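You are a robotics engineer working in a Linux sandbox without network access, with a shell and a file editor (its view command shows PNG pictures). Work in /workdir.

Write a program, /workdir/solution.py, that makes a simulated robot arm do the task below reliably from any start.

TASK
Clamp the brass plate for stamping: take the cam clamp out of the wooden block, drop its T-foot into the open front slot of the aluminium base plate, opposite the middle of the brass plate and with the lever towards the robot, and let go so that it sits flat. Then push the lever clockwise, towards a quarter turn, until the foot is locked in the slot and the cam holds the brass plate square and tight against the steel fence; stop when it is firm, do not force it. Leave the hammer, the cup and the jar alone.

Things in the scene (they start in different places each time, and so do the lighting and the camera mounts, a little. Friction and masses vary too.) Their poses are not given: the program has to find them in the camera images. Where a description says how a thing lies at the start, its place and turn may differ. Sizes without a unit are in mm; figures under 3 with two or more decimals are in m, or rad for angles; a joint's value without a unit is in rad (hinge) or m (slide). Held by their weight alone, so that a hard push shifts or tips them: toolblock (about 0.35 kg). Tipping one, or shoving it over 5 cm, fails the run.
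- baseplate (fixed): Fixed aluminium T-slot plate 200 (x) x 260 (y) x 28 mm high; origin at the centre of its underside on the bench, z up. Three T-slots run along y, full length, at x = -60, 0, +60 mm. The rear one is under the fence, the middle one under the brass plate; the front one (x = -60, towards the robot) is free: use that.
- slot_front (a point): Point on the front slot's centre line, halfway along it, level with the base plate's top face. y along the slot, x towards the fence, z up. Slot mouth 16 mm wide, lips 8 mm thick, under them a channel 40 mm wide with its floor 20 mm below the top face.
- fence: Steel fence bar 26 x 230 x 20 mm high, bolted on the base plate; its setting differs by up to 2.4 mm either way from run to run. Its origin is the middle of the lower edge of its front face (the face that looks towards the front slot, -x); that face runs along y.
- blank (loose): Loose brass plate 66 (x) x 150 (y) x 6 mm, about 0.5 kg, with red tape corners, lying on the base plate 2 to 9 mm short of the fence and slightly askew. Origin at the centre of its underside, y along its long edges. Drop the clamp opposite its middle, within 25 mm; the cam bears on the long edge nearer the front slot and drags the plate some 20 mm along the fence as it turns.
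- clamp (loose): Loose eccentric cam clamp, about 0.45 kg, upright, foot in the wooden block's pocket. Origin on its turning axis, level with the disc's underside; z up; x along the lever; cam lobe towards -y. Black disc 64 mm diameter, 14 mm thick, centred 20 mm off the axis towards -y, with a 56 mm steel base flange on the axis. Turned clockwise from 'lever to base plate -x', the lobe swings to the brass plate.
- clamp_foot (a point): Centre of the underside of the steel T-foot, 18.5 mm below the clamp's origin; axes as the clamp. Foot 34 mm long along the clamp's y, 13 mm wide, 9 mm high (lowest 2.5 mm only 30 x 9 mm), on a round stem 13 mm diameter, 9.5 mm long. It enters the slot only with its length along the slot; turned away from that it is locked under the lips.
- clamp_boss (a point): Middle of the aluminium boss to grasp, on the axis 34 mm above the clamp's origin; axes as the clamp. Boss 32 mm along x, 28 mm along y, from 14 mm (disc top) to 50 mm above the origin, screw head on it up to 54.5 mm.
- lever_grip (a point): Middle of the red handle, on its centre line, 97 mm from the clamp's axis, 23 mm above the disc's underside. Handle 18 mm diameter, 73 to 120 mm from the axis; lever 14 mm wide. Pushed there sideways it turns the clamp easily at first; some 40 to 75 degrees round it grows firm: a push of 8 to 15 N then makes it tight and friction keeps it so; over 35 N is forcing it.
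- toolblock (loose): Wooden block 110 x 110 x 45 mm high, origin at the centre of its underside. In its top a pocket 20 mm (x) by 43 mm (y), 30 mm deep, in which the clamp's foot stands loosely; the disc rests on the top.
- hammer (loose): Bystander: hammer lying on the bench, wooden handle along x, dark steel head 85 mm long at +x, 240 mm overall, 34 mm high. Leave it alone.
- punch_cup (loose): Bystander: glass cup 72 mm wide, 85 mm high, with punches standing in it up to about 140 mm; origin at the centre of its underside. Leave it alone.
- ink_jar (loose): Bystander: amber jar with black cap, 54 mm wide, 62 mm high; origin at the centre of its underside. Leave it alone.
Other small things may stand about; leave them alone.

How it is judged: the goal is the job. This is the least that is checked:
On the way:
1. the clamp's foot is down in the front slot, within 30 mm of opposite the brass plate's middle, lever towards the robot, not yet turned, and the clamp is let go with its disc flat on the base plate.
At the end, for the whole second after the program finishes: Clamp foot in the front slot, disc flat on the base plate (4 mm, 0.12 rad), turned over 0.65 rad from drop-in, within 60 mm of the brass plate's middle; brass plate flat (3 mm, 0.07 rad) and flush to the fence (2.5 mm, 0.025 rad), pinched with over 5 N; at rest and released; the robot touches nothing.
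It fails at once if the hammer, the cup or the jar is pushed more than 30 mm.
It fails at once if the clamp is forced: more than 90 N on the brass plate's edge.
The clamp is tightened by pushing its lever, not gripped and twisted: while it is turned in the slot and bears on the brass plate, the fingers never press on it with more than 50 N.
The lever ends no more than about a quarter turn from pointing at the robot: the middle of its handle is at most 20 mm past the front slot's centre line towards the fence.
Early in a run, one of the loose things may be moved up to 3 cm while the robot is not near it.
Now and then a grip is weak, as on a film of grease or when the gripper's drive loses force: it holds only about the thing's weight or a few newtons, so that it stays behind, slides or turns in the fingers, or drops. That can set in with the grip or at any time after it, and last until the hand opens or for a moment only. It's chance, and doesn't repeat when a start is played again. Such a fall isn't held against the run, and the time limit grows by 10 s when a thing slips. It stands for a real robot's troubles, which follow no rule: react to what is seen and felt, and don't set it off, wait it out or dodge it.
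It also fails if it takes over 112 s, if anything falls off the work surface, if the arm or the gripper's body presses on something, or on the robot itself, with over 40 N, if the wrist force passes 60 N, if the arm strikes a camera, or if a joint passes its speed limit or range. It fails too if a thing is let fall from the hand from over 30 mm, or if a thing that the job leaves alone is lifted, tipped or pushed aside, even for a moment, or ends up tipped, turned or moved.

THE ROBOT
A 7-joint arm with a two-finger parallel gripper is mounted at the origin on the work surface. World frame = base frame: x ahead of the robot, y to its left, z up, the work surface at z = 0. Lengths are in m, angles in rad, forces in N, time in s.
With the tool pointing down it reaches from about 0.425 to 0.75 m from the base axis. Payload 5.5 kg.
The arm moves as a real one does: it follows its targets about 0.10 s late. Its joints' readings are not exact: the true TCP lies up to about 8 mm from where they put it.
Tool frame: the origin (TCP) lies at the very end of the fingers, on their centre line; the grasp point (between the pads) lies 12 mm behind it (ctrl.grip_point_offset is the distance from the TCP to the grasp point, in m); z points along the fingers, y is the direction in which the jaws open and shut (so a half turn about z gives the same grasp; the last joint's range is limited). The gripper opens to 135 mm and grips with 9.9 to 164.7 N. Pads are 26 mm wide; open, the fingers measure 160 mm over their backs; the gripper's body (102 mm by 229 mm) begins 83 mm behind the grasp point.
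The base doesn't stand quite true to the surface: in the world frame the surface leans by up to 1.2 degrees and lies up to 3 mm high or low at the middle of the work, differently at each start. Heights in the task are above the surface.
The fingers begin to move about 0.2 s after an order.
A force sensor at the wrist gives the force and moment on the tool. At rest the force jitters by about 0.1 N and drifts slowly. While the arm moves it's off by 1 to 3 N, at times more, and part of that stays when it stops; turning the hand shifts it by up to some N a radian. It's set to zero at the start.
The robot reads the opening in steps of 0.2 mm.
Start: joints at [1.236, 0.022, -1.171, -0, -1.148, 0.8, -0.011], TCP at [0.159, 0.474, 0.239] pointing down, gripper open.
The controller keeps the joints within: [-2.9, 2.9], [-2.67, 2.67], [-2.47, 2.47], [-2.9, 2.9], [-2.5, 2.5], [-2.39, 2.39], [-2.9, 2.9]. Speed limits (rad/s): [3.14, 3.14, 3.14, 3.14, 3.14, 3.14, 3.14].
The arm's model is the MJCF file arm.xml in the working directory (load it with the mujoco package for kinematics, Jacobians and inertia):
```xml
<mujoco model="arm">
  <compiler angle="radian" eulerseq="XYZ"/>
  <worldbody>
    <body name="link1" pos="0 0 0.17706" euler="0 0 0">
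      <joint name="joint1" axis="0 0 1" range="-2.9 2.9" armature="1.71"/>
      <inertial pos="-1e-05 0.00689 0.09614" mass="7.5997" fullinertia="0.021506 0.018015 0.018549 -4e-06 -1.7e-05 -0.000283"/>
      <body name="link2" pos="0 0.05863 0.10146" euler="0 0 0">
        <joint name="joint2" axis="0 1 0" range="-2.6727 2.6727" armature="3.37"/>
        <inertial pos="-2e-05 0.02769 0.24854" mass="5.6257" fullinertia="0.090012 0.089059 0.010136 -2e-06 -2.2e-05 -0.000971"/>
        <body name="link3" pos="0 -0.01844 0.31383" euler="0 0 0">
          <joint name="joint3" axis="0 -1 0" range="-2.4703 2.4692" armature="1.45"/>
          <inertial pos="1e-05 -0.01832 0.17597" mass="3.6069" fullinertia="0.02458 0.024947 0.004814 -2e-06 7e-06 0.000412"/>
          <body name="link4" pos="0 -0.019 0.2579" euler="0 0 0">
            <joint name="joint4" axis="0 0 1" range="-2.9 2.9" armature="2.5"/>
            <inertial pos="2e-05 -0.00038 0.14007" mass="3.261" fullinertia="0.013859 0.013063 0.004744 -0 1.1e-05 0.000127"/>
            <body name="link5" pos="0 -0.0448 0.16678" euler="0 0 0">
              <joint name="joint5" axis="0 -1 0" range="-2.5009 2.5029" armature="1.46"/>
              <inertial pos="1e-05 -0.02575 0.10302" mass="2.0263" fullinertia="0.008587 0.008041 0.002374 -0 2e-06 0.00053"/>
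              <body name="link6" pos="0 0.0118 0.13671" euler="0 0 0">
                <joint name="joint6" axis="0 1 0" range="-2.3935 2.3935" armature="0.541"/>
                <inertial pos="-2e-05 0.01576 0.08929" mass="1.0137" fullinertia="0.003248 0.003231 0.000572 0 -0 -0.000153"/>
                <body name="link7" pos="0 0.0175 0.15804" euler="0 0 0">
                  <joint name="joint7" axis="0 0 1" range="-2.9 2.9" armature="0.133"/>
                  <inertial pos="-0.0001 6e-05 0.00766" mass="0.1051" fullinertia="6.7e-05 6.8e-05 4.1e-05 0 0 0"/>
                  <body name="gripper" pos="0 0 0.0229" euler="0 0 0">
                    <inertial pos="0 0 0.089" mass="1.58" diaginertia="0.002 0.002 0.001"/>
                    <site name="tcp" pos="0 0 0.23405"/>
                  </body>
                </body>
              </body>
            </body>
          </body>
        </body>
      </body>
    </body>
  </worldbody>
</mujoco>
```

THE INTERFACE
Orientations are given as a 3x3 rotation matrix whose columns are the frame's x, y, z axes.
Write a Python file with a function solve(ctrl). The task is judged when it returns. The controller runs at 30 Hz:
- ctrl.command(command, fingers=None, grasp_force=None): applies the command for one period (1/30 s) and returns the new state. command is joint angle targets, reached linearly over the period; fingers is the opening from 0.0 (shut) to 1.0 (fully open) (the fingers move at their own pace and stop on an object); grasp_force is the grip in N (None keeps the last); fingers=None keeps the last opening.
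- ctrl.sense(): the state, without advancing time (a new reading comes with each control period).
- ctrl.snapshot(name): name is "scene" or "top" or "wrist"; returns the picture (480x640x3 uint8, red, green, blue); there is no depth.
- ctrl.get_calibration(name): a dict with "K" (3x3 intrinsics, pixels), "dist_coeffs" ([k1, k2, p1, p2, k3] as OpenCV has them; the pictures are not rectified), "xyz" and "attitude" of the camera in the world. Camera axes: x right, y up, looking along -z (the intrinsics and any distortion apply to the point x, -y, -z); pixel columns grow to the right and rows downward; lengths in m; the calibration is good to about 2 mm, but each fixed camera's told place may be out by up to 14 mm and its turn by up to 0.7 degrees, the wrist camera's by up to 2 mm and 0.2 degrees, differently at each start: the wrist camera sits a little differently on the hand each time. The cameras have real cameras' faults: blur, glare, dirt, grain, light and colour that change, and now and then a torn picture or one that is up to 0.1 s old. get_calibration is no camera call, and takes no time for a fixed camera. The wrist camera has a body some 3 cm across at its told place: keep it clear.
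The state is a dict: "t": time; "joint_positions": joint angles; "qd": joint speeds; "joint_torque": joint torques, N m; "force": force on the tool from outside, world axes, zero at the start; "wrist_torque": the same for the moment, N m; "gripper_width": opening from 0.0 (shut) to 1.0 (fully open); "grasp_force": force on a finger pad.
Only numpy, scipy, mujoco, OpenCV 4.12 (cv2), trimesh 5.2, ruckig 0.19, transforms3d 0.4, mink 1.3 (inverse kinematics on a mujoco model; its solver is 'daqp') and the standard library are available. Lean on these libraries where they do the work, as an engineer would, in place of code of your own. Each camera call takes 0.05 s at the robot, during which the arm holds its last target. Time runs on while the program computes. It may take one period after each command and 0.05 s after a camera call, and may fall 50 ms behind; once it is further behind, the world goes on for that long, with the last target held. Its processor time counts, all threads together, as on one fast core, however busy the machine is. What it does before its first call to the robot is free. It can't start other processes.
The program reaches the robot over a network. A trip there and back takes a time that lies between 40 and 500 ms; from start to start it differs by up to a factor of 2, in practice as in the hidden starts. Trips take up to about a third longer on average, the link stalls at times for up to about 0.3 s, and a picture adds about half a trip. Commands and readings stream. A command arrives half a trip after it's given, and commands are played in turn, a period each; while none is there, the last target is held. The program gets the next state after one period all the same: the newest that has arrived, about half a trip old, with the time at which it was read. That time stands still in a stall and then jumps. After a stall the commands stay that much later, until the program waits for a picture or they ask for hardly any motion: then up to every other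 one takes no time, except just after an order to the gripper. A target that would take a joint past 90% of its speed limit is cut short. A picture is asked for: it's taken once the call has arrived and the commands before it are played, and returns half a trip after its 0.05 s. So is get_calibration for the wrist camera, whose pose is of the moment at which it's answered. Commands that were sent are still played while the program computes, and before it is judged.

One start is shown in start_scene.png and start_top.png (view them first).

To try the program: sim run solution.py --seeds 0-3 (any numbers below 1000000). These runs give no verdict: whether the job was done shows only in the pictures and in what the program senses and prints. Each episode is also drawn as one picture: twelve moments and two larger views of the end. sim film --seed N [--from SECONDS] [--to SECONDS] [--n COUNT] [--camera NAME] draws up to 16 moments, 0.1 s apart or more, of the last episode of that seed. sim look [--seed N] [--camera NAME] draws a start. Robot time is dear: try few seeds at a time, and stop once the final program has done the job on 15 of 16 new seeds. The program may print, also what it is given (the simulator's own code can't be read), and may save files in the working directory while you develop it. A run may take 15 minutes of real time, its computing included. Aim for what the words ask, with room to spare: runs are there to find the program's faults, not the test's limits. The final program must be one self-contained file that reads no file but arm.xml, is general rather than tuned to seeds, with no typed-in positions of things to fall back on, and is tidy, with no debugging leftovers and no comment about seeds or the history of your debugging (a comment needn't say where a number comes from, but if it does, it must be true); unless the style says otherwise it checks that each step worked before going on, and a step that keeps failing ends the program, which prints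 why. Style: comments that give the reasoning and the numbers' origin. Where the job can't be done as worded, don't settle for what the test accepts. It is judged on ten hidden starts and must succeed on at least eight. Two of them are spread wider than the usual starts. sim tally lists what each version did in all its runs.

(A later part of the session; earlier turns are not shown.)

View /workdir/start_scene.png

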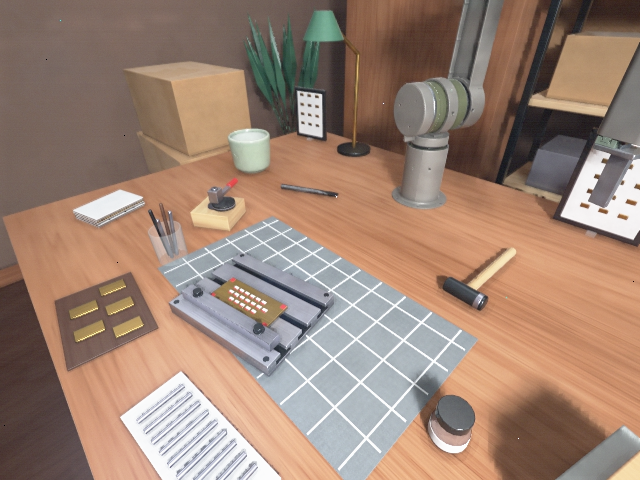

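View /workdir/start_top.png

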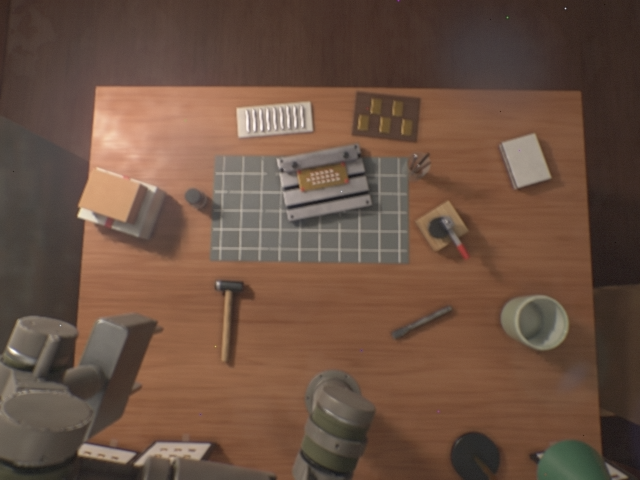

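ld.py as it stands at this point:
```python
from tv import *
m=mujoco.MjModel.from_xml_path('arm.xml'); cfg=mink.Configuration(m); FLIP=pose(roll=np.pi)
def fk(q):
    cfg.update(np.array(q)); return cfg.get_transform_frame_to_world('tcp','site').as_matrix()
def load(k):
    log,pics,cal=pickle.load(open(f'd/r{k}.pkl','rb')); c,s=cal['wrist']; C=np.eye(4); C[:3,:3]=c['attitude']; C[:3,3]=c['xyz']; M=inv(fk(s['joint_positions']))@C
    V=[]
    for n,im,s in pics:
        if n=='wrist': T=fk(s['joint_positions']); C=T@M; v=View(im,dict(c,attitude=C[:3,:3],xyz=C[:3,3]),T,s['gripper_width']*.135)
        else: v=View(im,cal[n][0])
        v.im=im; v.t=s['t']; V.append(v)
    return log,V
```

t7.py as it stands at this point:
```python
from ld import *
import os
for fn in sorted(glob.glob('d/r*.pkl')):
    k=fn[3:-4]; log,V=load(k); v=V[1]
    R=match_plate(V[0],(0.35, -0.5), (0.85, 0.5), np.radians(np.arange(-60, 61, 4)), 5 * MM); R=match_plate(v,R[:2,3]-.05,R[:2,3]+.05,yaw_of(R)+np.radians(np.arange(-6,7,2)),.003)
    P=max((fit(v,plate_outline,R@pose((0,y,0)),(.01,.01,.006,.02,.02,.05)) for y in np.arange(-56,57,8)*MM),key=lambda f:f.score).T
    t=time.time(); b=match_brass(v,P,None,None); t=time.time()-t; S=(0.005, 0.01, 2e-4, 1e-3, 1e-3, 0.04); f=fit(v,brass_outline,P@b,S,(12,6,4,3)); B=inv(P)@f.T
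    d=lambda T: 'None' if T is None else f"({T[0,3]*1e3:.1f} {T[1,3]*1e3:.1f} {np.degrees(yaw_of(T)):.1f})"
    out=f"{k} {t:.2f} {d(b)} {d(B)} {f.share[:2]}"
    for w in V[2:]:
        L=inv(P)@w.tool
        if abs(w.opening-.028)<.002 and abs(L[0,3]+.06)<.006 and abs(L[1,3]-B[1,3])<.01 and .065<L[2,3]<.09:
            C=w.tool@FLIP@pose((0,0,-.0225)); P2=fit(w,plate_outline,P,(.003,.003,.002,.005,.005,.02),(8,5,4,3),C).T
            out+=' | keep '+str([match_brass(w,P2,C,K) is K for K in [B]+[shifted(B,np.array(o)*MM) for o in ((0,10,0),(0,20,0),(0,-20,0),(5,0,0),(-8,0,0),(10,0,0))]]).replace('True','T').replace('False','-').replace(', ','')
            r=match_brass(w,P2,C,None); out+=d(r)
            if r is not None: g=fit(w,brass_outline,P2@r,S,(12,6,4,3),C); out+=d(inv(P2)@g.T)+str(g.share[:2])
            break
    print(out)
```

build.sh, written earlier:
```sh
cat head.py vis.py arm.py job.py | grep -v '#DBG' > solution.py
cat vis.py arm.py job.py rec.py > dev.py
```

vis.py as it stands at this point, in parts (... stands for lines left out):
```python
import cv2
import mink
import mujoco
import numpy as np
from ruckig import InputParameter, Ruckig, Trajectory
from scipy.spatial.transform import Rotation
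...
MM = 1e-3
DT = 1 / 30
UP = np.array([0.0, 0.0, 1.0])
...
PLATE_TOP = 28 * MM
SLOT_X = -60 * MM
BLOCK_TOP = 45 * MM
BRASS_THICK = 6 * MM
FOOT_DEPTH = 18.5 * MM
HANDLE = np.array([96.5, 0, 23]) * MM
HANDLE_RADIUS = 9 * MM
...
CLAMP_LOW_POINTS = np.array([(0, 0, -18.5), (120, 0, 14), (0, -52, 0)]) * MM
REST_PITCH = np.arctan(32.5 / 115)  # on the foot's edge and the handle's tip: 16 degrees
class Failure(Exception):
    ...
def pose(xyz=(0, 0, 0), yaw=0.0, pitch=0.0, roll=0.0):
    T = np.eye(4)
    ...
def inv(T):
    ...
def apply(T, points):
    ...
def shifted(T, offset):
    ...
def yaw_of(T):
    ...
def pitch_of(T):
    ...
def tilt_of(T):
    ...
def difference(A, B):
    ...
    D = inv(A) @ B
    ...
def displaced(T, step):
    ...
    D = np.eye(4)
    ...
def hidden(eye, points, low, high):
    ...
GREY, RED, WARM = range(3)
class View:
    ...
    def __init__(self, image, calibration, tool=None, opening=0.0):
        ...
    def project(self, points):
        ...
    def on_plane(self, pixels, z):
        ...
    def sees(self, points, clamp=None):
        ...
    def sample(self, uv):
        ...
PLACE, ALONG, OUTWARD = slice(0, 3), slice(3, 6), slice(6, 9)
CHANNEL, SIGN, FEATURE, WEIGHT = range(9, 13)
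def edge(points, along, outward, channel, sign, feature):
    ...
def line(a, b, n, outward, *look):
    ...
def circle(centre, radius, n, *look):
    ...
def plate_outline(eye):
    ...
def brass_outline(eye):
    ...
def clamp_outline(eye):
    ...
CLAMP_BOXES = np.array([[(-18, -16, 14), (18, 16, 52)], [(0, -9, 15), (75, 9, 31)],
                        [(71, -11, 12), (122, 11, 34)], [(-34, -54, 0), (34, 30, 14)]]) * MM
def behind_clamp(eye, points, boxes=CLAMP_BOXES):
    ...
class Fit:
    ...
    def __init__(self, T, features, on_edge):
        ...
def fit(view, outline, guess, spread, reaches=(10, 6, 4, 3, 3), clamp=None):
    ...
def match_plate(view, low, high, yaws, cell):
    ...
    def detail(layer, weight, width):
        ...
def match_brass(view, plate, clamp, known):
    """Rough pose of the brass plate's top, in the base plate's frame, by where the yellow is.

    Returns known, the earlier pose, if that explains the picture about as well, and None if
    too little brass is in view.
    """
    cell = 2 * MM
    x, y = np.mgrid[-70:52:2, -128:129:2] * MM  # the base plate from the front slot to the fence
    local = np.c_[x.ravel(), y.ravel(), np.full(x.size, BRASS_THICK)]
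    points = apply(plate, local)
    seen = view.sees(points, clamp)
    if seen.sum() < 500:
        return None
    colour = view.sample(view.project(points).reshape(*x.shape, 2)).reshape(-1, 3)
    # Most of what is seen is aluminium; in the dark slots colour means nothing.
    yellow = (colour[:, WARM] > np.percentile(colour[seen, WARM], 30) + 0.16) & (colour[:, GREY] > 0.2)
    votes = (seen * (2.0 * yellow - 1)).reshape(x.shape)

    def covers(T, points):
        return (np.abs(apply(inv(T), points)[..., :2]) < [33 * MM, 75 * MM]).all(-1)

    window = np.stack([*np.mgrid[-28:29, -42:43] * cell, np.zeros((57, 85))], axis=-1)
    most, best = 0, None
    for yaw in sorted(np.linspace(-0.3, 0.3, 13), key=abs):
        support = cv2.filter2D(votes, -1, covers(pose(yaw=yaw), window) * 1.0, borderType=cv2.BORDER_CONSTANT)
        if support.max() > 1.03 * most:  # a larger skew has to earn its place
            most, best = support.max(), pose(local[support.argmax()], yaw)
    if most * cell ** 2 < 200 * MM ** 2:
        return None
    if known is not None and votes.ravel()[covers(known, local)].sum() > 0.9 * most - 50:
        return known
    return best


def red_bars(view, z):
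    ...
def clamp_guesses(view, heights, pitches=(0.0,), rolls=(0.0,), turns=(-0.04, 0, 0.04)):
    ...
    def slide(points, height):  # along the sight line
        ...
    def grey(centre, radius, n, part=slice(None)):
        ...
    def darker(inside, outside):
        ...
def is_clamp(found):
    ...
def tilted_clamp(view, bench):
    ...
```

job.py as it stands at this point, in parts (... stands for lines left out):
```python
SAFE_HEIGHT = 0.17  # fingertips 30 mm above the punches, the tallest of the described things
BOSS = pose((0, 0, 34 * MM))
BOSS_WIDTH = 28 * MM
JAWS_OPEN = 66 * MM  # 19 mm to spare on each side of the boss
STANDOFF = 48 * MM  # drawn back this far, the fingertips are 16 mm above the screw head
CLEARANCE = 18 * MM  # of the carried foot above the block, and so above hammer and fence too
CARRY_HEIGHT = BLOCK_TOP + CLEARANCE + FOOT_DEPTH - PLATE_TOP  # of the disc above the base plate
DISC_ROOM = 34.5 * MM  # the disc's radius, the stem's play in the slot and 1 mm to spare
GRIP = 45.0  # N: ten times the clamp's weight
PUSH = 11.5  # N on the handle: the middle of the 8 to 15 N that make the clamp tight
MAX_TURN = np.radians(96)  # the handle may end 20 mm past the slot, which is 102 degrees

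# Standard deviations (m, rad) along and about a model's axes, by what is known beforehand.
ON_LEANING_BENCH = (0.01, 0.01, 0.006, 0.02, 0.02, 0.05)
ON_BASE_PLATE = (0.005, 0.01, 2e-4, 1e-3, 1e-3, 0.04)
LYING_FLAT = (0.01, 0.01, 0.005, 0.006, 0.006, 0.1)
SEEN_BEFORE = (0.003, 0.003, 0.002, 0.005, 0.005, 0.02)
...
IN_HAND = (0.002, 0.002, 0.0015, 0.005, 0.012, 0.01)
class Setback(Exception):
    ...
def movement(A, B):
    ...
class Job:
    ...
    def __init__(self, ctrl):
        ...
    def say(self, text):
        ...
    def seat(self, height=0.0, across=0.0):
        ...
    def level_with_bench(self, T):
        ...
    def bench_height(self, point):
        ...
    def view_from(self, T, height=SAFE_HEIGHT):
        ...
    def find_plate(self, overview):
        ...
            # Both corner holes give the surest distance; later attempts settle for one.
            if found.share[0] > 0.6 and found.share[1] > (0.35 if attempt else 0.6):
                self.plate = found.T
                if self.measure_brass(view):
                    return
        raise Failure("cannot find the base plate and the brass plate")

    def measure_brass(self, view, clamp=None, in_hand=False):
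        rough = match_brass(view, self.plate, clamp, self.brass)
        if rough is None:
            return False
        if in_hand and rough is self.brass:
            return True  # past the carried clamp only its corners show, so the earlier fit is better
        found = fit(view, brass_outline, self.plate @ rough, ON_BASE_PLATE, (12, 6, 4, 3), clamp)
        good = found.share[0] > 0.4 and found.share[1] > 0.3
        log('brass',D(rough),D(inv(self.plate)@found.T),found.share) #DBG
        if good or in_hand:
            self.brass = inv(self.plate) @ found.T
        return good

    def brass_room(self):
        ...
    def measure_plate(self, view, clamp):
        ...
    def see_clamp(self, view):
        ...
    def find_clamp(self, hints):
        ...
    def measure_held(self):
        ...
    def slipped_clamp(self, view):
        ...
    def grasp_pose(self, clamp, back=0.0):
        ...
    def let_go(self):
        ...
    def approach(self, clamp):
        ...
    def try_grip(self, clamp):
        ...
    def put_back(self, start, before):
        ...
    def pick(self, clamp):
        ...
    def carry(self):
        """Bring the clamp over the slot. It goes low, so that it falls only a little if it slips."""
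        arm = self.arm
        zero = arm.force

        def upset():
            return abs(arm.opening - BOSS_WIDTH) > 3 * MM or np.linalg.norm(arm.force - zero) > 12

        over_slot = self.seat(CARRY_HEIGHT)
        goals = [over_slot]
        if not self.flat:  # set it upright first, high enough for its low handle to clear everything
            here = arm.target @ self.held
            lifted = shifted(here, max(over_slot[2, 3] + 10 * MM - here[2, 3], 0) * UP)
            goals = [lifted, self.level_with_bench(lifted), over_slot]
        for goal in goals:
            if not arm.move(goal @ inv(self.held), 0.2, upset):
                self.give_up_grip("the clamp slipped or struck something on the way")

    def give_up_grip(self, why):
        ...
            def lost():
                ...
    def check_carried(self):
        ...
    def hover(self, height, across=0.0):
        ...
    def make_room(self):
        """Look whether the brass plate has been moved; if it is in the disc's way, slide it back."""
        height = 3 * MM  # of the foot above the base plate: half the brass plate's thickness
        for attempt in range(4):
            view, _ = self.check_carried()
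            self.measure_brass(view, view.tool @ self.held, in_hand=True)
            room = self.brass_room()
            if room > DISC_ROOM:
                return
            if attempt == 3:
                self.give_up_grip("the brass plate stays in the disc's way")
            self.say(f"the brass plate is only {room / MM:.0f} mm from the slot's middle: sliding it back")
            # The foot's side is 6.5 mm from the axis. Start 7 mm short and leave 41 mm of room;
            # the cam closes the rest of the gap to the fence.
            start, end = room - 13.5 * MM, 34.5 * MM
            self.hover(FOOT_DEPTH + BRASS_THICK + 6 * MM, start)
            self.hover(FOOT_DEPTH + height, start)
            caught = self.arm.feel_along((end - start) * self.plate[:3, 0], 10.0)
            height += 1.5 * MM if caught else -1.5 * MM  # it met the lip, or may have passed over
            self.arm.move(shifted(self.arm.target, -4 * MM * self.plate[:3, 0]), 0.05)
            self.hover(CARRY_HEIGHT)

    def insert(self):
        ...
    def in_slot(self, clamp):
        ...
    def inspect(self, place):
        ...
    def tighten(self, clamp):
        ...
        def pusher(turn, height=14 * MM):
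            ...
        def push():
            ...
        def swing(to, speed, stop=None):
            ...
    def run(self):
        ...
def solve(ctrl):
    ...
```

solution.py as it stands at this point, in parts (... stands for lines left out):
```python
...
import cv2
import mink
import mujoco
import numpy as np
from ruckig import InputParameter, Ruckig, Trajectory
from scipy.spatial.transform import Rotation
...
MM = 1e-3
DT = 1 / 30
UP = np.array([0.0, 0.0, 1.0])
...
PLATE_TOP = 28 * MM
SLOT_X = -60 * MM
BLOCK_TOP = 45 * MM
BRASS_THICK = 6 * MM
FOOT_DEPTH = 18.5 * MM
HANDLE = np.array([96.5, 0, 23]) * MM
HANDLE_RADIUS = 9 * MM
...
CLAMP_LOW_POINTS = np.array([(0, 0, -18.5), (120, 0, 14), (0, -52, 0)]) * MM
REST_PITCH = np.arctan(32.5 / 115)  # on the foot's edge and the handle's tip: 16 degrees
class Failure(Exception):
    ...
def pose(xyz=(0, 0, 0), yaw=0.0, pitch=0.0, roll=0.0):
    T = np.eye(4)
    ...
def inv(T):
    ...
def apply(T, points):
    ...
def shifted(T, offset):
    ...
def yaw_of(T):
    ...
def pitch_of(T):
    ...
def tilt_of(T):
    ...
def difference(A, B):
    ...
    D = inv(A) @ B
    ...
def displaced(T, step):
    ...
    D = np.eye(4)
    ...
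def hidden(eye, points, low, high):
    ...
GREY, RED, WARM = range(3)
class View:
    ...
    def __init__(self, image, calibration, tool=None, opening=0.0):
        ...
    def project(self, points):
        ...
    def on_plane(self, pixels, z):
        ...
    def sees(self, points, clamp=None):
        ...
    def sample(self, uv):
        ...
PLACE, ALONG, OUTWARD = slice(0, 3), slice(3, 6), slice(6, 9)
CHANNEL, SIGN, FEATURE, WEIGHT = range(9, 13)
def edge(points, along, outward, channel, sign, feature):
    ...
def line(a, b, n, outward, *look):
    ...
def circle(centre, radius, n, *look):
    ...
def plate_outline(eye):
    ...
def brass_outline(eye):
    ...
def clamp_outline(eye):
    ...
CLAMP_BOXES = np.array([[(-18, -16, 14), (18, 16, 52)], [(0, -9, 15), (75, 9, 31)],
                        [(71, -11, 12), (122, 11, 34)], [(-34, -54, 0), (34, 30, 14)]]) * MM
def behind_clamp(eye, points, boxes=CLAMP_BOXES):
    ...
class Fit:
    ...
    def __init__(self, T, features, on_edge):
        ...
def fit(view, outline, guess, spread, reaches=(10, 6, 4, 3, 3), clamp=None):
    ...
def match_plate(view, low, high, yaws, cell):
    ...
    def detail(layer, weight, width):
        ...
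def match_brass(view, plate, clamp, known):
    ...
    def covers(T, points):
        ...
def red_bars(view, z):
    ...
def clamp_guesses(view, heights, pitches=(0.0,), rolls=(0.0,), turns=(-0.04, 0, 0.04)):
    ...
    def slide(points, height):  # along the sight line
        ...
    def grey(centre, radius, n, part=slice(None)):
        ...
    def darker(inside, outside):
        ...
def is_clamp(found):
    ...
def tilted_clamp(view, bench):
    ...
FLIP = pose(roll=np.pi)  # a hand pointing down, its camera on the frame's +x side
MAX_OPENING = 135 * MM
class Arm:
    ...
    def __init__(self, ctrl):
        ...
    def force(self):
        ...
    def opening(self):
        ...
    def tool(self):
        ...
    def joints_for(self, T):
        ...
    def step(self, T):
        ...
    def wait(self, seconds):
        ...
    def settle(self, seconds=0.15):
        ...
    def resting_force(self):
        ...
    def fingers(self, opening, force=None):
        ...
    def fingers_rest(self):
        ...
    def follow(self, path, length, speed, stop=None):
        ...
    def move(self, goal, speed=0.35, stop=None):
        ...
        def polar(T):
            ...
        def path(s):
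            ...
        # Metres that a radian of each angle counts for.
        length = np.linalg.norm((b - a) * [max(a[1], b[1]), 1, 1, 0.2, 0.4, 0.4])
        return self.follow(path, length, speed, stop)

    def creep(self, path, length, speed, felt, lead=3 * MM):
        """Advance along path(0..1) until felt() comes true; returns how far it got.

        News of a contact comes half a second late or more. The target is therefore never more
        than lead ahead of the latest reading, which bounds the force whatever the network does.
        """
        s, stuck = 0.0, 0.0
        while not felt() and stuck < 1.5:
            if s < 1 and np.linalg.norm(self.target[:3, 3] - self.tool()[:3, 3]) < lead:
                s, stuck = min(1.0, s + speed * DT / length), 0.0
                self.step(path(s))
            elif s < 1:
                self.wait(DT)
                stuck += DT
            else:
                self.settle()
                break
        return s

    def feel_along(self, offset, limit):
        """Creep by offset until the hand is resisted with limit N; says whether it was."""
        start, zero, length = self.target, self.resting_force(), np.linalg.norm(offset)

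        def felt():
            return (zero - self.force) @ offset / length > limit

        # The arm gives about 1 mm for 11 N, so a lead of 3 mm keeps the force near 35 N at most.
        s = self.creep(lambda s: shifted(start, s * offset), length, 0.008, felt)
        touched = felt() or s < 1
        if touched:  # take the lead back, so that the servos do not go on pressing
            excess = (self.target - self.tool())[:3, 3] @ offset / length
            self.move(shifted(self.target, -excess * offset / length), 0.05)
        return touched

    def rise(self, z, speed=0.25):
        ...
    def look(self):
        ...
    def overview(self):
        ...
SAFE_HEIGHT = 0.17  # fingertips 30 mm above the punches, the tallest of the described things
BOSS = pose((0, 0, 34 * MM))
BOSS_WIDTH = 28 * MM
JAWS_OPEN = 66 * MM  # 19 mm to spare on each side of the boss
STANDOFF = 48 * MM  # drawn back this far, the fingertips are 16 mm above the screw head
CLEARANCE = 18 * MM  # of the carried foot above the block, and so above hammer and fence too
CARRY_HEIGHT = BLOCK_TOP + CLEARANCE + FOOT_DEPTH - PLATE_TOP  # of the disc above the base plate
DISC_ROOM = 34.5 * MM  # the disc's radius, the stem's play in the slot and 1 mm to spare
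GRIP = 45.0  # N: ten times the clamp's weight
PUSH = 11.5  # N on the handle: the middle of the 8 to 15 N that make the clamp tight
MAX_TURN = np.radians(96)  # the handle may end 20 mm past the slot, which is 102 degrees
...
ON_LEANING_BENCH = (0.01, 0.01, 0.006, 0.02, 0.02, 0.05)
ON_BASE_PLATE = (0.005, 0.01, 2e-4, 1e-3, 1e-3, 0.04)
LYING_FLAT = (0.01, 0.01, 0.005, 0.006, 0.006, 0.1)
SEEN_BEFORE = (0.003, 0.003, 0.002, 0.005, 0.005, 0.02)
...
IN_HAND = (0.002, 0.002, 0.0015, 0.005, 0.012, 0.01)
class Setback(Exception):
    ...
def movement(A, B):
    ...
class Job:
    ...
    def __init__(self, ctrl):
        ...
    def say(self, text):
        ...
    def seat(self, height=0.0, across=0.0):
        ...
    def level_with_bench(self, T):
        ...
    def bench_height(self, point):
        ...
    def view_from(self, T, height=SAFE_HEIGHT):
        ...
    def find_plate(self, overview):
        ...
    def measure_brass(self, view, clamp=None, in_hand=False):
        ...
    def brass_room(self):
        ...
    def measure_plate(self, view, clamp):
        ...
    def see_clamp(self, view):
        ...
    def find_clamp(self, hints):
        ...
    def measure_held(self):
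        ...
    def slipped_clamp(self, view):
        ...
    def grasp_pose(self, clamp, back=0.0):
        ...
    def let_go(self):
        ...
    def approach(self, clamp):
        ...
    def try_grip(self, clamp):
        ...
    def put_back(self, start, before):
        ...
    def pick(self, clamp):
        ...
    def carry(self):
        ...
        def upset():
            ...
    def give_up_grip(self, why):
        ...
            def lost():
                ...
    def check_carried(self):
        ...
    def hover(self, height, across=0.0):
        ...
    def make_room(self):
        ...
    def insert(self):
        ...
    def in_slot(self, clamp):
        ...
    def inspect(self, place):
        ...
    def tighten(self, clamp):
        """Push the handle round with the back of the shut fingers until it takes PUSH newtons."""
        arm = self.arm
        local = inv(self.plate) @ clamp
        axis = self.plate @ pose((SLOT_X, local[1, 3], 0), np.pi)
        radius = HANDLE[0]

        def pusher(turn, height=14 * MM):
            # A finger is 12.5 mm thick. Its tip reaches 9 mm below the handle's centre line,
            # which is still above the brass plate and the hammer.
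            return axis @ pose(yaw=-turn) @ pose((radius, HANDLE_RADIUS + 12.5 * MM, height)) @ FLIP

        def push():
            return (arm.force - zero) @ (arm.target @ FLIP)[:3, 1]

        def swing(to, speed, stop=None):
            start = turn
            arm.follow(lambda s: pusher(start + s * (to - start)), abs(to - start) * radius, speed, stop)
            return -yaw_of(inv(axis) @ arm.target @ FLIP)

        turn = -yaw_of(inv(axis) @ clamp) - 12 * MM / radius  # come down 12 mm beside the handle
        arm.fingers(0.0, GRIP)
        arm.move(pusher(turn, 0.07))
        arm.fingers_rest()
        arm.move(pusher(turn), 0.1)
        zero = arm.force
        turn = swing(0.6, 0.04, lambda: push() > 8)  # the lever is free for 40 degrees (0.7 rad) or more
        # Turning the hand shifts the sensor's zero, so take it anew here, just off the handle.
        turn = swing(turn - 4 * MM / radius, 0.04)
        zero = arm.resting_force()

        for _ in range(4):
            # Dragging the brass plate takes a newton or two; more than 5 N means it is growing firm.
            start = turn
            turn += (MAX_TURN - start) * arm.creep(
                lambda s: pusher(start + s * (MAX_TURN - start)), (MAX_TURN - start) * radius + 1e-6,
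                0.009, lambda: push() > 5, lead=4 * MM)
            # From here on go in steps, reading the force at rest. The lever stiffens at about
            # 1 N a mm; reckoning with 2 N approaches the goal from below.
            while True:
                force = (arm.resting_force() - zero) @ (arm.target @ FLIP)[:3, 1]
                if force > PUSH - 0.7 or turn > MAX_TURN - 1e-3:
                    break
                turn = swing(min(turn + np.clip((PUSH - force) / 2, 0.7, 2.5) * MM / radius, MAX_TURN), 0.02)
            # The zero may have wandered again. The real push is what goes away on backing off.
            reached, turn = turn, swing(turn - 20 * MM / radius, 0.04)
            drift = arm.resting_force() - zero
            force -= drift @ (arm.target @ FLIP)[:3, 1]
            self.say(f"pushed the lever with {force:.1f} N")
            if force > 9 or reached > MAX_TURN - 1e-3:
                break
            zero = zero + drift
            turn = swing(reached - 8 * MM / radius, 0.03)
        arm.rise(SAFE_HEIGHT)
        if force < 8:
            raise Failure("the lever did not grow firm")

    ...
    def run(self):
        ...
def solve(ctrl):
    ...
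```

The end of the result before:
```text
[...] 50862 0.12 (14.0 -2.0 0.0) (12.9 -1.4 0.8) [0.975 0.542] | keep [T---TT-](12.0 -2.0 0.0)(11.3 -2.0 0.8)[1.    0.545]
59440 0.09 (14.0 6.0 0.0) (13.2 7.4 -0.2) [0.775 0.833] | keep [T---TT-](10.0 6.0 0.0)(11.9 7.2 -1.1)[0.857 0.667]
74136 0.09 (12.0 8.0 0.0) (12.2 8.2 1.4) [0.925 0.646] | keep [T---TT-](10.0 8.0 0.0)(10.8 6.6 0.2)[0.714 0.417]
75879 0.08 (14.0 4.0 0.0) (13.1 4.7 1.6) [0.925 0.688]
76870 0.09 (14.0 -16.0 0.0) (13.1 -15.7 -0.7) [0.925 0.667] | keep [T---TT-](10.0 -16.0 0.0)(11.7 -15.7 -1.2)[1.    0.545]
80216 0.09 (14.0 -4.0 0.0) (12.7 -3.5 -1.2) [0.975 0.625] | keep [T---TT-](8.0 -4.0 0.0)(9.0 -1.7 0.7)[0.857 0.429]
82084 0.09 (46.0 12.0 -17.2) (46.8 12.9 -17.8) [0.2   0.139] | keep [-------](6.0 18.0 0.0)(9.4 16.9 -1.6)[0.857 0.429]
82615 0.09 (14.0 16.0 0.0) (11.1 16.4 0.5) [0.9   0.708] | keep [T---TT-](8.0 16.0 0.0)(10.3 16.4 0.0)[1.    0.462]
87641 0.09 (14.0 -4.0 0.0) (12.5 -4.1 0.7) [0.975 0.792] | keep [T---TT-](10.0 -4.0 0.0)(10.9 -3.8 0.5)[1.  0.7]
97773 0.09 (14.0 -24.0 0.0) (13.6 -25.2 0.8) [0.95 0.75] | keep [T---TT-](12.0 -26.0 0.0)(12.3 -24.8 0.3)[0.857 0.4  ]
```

```bash
cd /workdir; python -c "
from ld import *
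L=[]
for k in (82084,31833):
  v=load(k)[1][1]; L+=[v.im,np.dstack([(v.channels[...,2]*400+60).clip(0,255).astype(np.uint8)]*3)]
mont(L,'m.png',2)"
```

View /workdir/m.png

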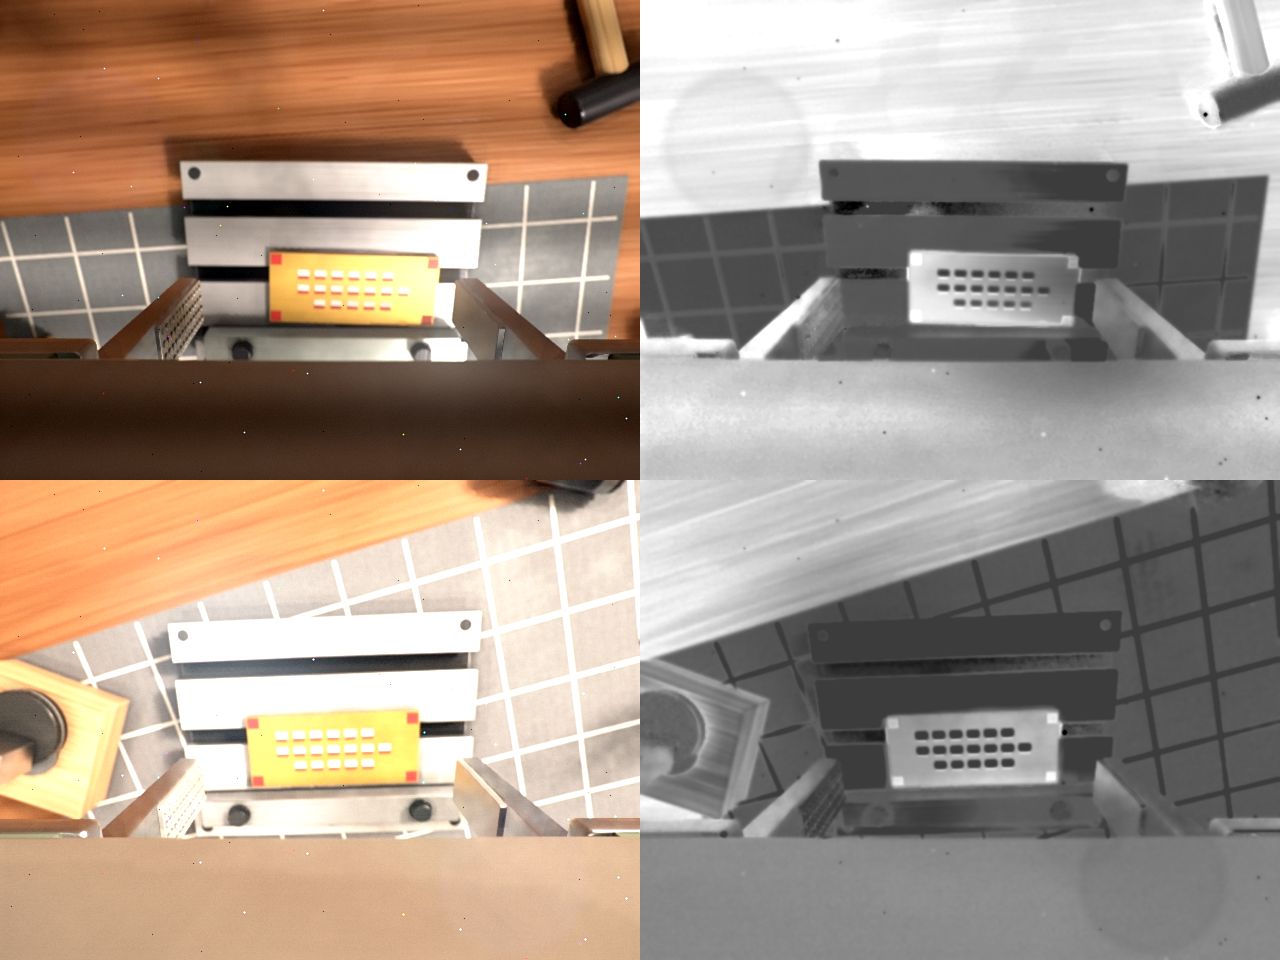

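```bash
cd /workdir; cat > t8.py <<'E'
from ld import *
log,V=load(82084); print([round(v.t,1) for v in V])
for v in V[1:3]:
    R=match_plate(V[0],(0.35, -0.5), (0.85, 0.5), np.radians(np.arange(-60, 61, 4)), 5 * MM); print(desc(R)); R=match_plate(v,R[:2,3]-.05,R[:2,3]+.05,yaw_of(R)+np.radians(np.arange(-6,7,2)),.003); print(desc(R))
    f=max((fit(v,plate_outline,R@pose((0,y,0)),(.01,.01,.006,.02,.02,.05)) for y in np.arange(-56,57,8)*MM),key=lambda f:f.score); P=f.T; print(desc(P),f.share)
    x, y = np.mgrid[-70:52:2, -128:129:2] * MM
    pts=apply(P,np.c_[x.ravel(), y.ravel(), np.full(x.size, .006)]); seen=v.sees(pts); c=v.sample(v.project(pts).reshape(*x.shape,2)).reshape(-1,3)
    print(np.percentile(c[seen,2],[10,30,50,70,90]),np.percentile(c[seen,0],[10,30,50,70,90]),seen.mean())
    ye=(c[:,2]>np.percentile(c[seen,2],30)+.16)&(c[:,0]>.2)
    print('\n'.join(''.join(' .#'[k] for k in r) for r in (seen*(1+ye)).reshape(x.shape)[::3,::2])); print(desc(match_brass(v,P,None,None))); break
E
python t8.py
```

```text
[1.1, 4.5, 7.9, 10.1, 13.2, 14.8, 19.7, 32.4, 34.8, 41.7, 43.2, 47.3, 49.2, 57.9, 62.8, 84.6]
[470. 110.  28.] [-4.  0.  0.]
[488. 128.  28.] [-4.  0.  0.]
[486.533 114.022  34.713] [-4.399 -0.807  0.501] [1.    1.    1.    0.958]
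[0.    0.062 0.07  0.154 0.376] [0.142 0.479 0.565 0.606 0.674] 0.9259118058203075
#................................................................
.................................................................
.................................................................
.................................................................
.................................................................
.................................................................
.................................................................
.................................................................
...................##################............................
..................#######################.............#..........
..................######################..............#..........
    ..............#######......#...#.......................      
    ..............#####################.##..##.............      
     .............#######..##..#...#.......................      
     .............###############..#...#...................      
     .............##########################...............      
     .............###########..#...#...#..#...#............      
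     .............################################.........      
     .............######################################...      
     .............######################################...      
    ........................................................     
[46. 12.  6.] [-17.189   0.      0.   ]
```

```bash
cd /workdir; python - <<'E'
s=open('vis.py').read()
s=s.replace("""    yellow = (colour[:, WARM] > np.percentile(colour[seen, WARM], 30) + 0.16) & (colour[:, GREY] > 0.2)
    votes = (seen * (2.0 * yellow - 1)).reshape(x.shape)
""","""    yellow = ((colour[:, WARM] - np.percentile(colour[seen, WARM], 40) - 0.09) / 0.04).clip(-1, 1)
    votes = (seen * np.where(colour[:, GREY] > 0.2, yellow, -1.0)).reshape(x.shape)
""").replace("        if support.max() > 1.03","        support[x > 24 * MM] = 0  # that would be in the fence\n        if support.max() > 1.03")
s=s.replace("> 0.9 * most - 50:","> 0.93 * most - 20:")
open('vis.py','w').write(s)
s=open('job.py').read()
s=s.replace(", in_hand=False)",")").replace(", in_hand=True)",")").replace("if good or in_hand:","if good:").replace("""        if in_hand and rough is self.brass:
            return True  # past the carried clamp only its corners show, so the earlier fit is better
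""","")
s=s.replace("over_slot = self.seat(CARRY_HEIGHT)","over_slot = self.seat(CARRY_HEIGHT, LOOKOUT)").replace("self.hover(CARRY_HEIGHT)","self.hover(CARRY_HEIGHT, LOOKOUT)\n            # Where it should be now; the next picture corrects this if it shows otherwise.\n            self.brass = pose((14 * MM, self.brass[1, 3], BRASS_THICK))")
s=s.replace("DISC_ROOM =","LOOKOUT = 35 * MM  # this far past the slot, the camera sees the brass plate's ends beside the clamp\nDISC_ROOM =")
s=s.replace("""            self.hover(FOOT_DEPTH + BRASS_THICK + 6 * MM, start)""","""            self.hover(FOOT_DEPTH + BRASS_THICK + 8 * MM, start)""")
s=s.replace("Bring the clamp over the slot.","Bring the clamp over the base plate.").replace("over_slot","arrival")
open('job.py','w').write(s)
E
sh build.sh; python t7.py | cut -c1-150; sim run dev.py --seeds 106 > o.txt;  sim run dev.py --seeds 103 >> o.txt; grep -v -E '^ +(plate|push|flat)' o.txt | sed 's/array//g' | cut -c1-190
```

```text
18413 0.07 (14.0 8.0 0.0) (10.7 9.4 0.7) [0.8   0.771] | keep [-------](14.0 8.0 -5.7)(15.1 8.1 -5.5)[0.571 0.556]
26400 0.07 (14.0 -22.0 0.0) (13.3 -22.3 1.6) [1.    0.729] | keep [T------](12.0 -22.0 0.0)(13.5 -23.6 0.3)[1.    0.667]
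29323 0.07 (14.0 14.0 0.0) (13.3 13.7 -0.6) [0.925 0.688] | keep [T----T-](8.0 14.0 0.0)(11.3 14.1 -0.8)[1.    0.417]
31833 0.07 (16.0 4.0 0.0) (13.5 4.2 0.3) [0.875 0.729] | keep [T----T-](8.0 4.0 0.0)(10.7 6.3 0.6)[0.857 0.231]
32615 0.07 (12.0 10.0 0.0) (11.9 9.3 -0.1) [0.975 0.688] | keep [T------](8.0 10.0 0.0)(10.5 9.7 -0.3)[1.    0.308]
33026 0.07 (12.0 -6.0 0.0) (11.1 -5.7 -1.5) [0.875 0.896] | keep [T----T-](6.0 -6.0 0.0)(10.0 -6.0 -1.8)[0.714 0.5  ]
37381 0.08 (14.0 8.0 0.0) (13.3 8.1 0.5) [0.9   0.771] | keep [T------](12.0 10.0 0.0)(12.7 8.5 1.0)[0.5   0.636]
44111 0.07 (14.0 14.0 0.0) (12.4 14.6 1.3) [0.975 0.729] | keep [T----T-](10.0 16.0 0.0)(11.6 14.6 0.5)[0.571 0.333]
44646 0.07 (12.0 -20.0 0.0) (12.2 -20.6 0.6) [1.    0.688] | keep [T------](10.0 -20.0 0.0)(10.8 -20.5 0.6)[0.857 0.462]
45207 0.07 (14.0 12.0 0.0) (12.7 12.3 -0.1) [0.875 0.729] | keep [T----T-](8.0 12.0 0.0)(10.3 11.7 -0.4)[0.714 0.5  ]
46332 0.07 (14.0 16.0 0.0) (13.7 17.3 -1.7) [0.9  0.75] | keep [T----T-](10.0 16.0 -2.9)(11.8 16.2 -2.0)[0.571 0.6  ]
50862 0.07 (14.0 -2.0 0.0) (12.9 -1.4 0.8) [0.975 0.542] | keep [T------](10.0 0.0 0.0)(11.3 -1.6 0.8)[1.    0.545]
59440 0.07 (14.0 6.0 0.0) (13.2 7.4 -0.2) [0.775 0.833] | keep [T----T-](10.0 6.0 0.0)(11.9 7.2 -1.1)[0.857 0.667]
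74136 0.07 (12.0 8.0 0.0) (12.2 8.2 1.4) [0.925 0.646] | keep [T----T-](6.0 8.0 2.9)(9.8 6.9 1.2)[0.714 0.538]
75879 0.07 (14.0 4.0 0.0) (13.1 4.7 1.6) [0.925 0.688]
76870 0.07 (14.0 -16.0 0.0) (13.1 -15.7 -0.7) [0.925 0.667] | keep [T----T-](8.0 -16.0 0.0)(11.7 -15.5 -1.2)[1.    0.455]
80216 0.07 (14.0 -2.0 0.0) (12.7 -3.6 -1.2) [0.975 0.667] | keep [T----T-](8.0 -4.0 0.0)(9.0 -1.7 0.7)[0.857 0.429]
82084 0.08 (12.0 16.0 0.0) (11.4 18.1 -1.0) [0.9   0.646] | keep [T----T-](6.0 18.0 0.0)(9.4 16.9 -1.6)[0.857 0.429]
82615 0.07 (12.0 16.0 0.0) (11.0 16.4 0.4) [0.9   0.708] | keep [T----T-](8.0 16.0 0.0)(10.3 16.4 0.0)[1.    0.462]
87641 0.08 (12.0 -4.0 0.0) (12.4 -4.1 0.7) [0.975 0.812] | keep [-----T-](8.0 -4.0 0.0)(10.8 -3.8 0.6)[1.  0.7]
97773 0.07 (14.0 -26.0 0.0) (13.6 -25.2 0.8) [0.95  0.729] | keep [T------](10.0 -24.0 0.0)(12.3 -25.0 0.3)[0.833 0.7  ]
seed 106: ran (79.46 s, 1.96 s of it while the program computed)
  peaks (forces smoothed over 0.04 s; joint_speed as a share of its limit): {'wrist_N': 17.91, 'joint_speed': 0.5}
  printed:
            brass [-8. 10.  6.] [0. 0. 0.] [-9.1 10.8  6. ] [-0.3 -0.  -0. ] [0.875 0.646 0.75  0.   ]
            held [  0.3  -0.5 -22.3] [-0.1  0.2 -0. ] [1.    0.833 0.579 0.938] 44.95432198047638 [-0.076 -0.145  1.523]
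            held [  0.2  -0.4 -22.3] [-0.1  0.2  0. ] [1.    0.917 0.474 0.938] 44.93368685245514 [ 0.612 -0.039 -5.256]
            held [  0.2  -0.5 -22.5] [-0.1  0.  -0. ] [0.917 0.917 0.579 1.   ] 44.93405342102051 [ 0.403  0.225 -5.196]
            held [  0.4  -0.4 -22.6] [-0.1 -0.2  0.1] [0.75  1.    0.684 1.   ] 44.93258714675903 [ 0.61  -0.176 -5.359]
            brass [-9.1 10.8  6. ] [-0.3 -0.  -0. ] [-8.3 10.9  5.9] [-0.3 -0.  -0. ] [0.909 0.708 0.25  0.   ]
     21.5 s  the brass plate is only 19 mm from the slot's middle: sliding it back
            held [  0.4  -0.4 -22.5] [-0.2 -0.1  0.1] [0.708 1.    0.632 1.   ] 44.933409690856934 [ 0.221 -0.181 -4.957]
            brass [14.  10.9  6. ] [0. 0. 0.] [11.7 11.2  6. ] [ 0.8 -0.   0. ] [0.727 0.7   0.    0.   ]
            held [  0.4  -0.2 -22.8] [-0.2 -0.2  0.2] [0.792 0.917 0.316 1.   ] 44.935516119003296 [ 0.407 -0.302 -5.207]
            held [  0.3  -0.4 -22.9] [-0.2 -0.1  0.1] [0.708 0.75  0.474 1.   ] 44.95956480503082 [-4.682  0.558 17.487]
            down [ 0.1 -1.1 -3.2] [-0.1  0.  -0.1] [-4.682  0.558 17.487]
            brass [11.7 11.2  6. ] [ 0.8 -0.   0. ] [11.7 11.3  6. ] [ 0.1 -0.   0. ] [0.8   0.745 0.    0.   ]
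            offset [ 1.3 -2.  -1.9] [ 0.2 -0.1  0. ]
     50.2 s  the clamp is seated and let go
     74.0 s  pushed the lever with 11.1 N
            brass [18.  8.  6.] [0. 0. 0.] [19.8  7.1  6. ] [-0. -0.  0.] [0.889 0.833 0.75  0.   ]
     77.7 s  lever turned 67 degrees, clamp 21 mm from the brass plate's middle, brass plate 0.0 degrees off square
            offset [  1.4 -21.1  -1.7] [-67.5   0.4   0.1]
     77.7 s  done
    rec 70434
seed 106 drawn, picture: /workdir/pics/film_37_106.png
1 run
seed 103: ran (56.7 s, 2.12 s of it while the program computed)
  peaks (forces smoothed over 0.04 s; joint_speed as a share of its limit): {'wrist_N': 36.89, 'joint_speed': 0.49}
  printed:
            brass [ 14. -12.   6.] [0. 0. 0.] [ 12.6 -11.7   6. ] [ 0.7 -0.   0. ] [0.875 0.854 0.833 0.   ]
            held [  0.6  -1.  -22.6] [0.4 0.6 0.2] [1.    0.917 0.579 0.875] 44.773133397102356 [ 0.204  0.97  -1.641]
            held [  0.5  -1.  -22.5] [0.4 0.7 0.2] [0.917 1.    0.526 0.938] 44.78353500366211 [-0.605 -0.362 -4.213]
            held [  0.5  -1.  -22.7] [0.4 0.7 0.2] [0.917 0.917 0.421 1.   ] 44.78383004665375 [-0.246 -0.679 -4.406]
            held [  0.6  -0.9 -23.4] [0.4 0.1 0.2] [0.958 0.833 0.421 1.   ] 44.782841205596924 [-0.19  -0.292 -4.614]
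            brass [ 12.6 -11.7   6. ] [ 0.7 -0.   0. ] [ 10.3 -11.7   6. ] [ 1.4 -0.   0. ] [0.8   0.732 0.    0.   ]
            held [  0.6  -1.  -23.3] [0.4 0.2 0.2] [1.    0.833 0.316 1.   ] 44.782787561416626 [ 0.052 -0.217 -4.165]
            held [  0.7  -1.2 -23.3] [0.4 0.  0.1] [0.917 0.833 0.526 0.938] 44.83128368854523 [-9.069 -5.205 35.034]
            down [-0.3  0.1 -1.9] [-0.  -0.2 -0. ] [-9.069 -5.205 35.034]
            brass [ 10.3 -11.7   6. ] [ 1.4 -0.   0. ] [ 10.4 -12.    6. ] [ 1.1 -0.   0. ] [0.9   0.792 0.    0.   ]
            offset [-0.   0.1 -0.5] [-0.2  0.   0.1]
     32.5 s  the clamp is seated and let go
     51.5 s  pushed the lever with 11.9 N
            brass [ 18. -16.   6.] [0. 0. 0.] [ 19.  -15.9   6. ] [-0.1 -0.   0. ] [0.769 0.875 0.417 0.   ]
     55.0 s  lever turned 64 degrees, clamp 21 mm from the brass plate's middle, brass plate 0.1 degrees off square
            offset [  1.9 -20.9   1. ] [-63.7   0.5   0. ]
     55.0 s  done
    rec 1412
seed 103 drawn, picture: /workdir/pics/film_38_103.png
1 run
```

```bash
cd /workdir; python - <<'E'
s=open('job.py').read()
s=s.replace("0.009, lambda: push() > 5, lead=4 * MM)","0.013, lambda: push() > 5, lead=6 * MM)")
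s=s.replace("""more than 5 N means it is growing firm.
""","""more than 5 N means it is growing firm.
            # The lever then stiffens at about 1 N a mm, so a lead of 6 mm ends near 11 N at most.
""").replace("""            # From here on go in steps, reading the force at rest. The lever stiffens at about
            # 1 N a mm; reckoning with 2 N approaches the goal from below.
""","""            # Go on in steps, reading the force at rest. Reckoning with 2 N a mm errs on the low side.
""")
open('job.py','w').write(s)
s=open('arm.py').read()
s=s.replace("keeps the force near 35 N at most","keeps the force to some 30 to 40 N").replace("comes half a second late or more","comes about half a second late")
open('arm.py','w').write(s)
E
sh build.sh; python -m pyflakes solution.py; grep -n -i -E "log\(|dbg|seed" solution.py; md5sum solution.py; sim run solution.py --seeds 212,219,223,230,237,239,246,249 | grep -v drawn
```

```text
ff8c47fd632707d715487ae33eed6d88  solution.py
seed 212: ran (54.2 s, 1.82 s of it while the program computed)
  peaks (forces smoothed over 0.04 s; joint_speed as a share of its limit): {'wrist_N': 46.46, 'joint_speed': 0.36}
  printed:
     35.4 s  the clamp is seated and let go
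     48.8 s  pushed the lever with 11.0 N
     52.3 s  lever turned 47 degrees, clamp 12 mm from the brass plate's middle, brass plate 0.3 degrees off square
     52.3 s  done
seed 219: ran (55.13 s, 1.46 s of it while the program computed)
  peaks (forces smoothed over 0.04 s; joint_speed as a share of its limit): {'wrist_N': 22.7, 'joint_speed': 0.37}
  printed:
     36.8 s  the clamp is seated and let go
     49.9 s  pushed the lever with 11.0 N
     53.4 s  lever turned 48 degrees, clamp 8 mm from the brass plate's middle, brass plate 0.1 degrees off square
     53.4 s  done
seed 223: ran (52.57 s, 1.43 s of it while the program computed)
  peaks (forces smoothed over 0.04 s; joint_speed as a share of its limit): {'wrist_N': 41.51, 'joint_speed': 0.48}
  printed:
     32.4 s  the clamp is seated and let go
     47.5 s  pushed the lever with 11.4 N
     50.9 s  lever turned 60 degrees, clamp 14 mm from the brass plate's middle, brass plate 0.1 degrees off square
     50.9 s  done
seed 230: ran (53.73 s, 1.87 s of it while the program computed)
  peaks (forces smoothed over 0.04 s; joint_speed as a share of its limit): {'wrist_N': 41.75, 'joint_speed': 0.4}
  printed:
     34.0 s  the clamp is seated and let go
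     48.5 s  pushed the lever with 10.4 N
     51.9 s  lever turned 52 degrees, clamp 12 mm from the brass plate's middle, brass plate 0.2 degrees off square
     51.9 s  done
seed 237: ran (46.17 s, 1.33 s of it while the program computed)
  peaks (forces smoothed over 0.04 s; joint_speed as a share of its limit): {'wrist_N': 30.71, 'joint_speed': 0.49}
  printed:
     27.7 s  the clamp is seated and let go
     41.3 s  pushed the lever with 10.9 N
     44.5 s  lever turned 62 degrees, clamp 19 mm from the brass plate's middle, brass plate 0.2 degrees off square
     44.5 s  done
seed 239: ran (56.68 s, 1.33 s of it while the program computed)
  peaks (forces smoothed over 0.04 s; joint_speed as a share of its limit): {'wrist_N': 33.34, 'joint_speed': 0.5}
  printed:
     33.7 s  the clamp is seated and let go
     51.5 s  pushed the lever with 12.3 N
     55.0 s  lever turned 64 degrees, clamp 21 mm from the brass plate's middle, brass plate 0.1 degrees off square
     55.0 s  done
seed 246: ran (51.76 s, 1.56 s of it while the program computed)
  peaks (forces smoothed over 0.04 s; joint_speed as a share of its limit): {'wrist_N': 33.49, 'joint_speed': 0.49}
  printed:
     31.9 s  the clamp is seated and let go
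     46.7 s  pushed the lever with 10.6 N
     50.0 s  lever turned 61 degrees, clamp 16 mm from the brass plate's middle, brass plate 0.5 degrees off square
     50.0 s  done
seed 249: ran (54.66 s, 1.29 s of it while the program computed)
  peaks (forces smoothed over 0.04 s; joint_speed as a share of its limit): {'wrist_N': 26.83, 'joint_speed': 0.5}
  printed:
     33.4 s  the clamp is seated and let go
     49.5 s  pushed the lever with 11.4 N
     53.0 s  lever turned 64 degrees, clamp 24 mm from the brass plate's middle, brass plate 0.2 degrees off square
     53.0 s  done
8 run
```

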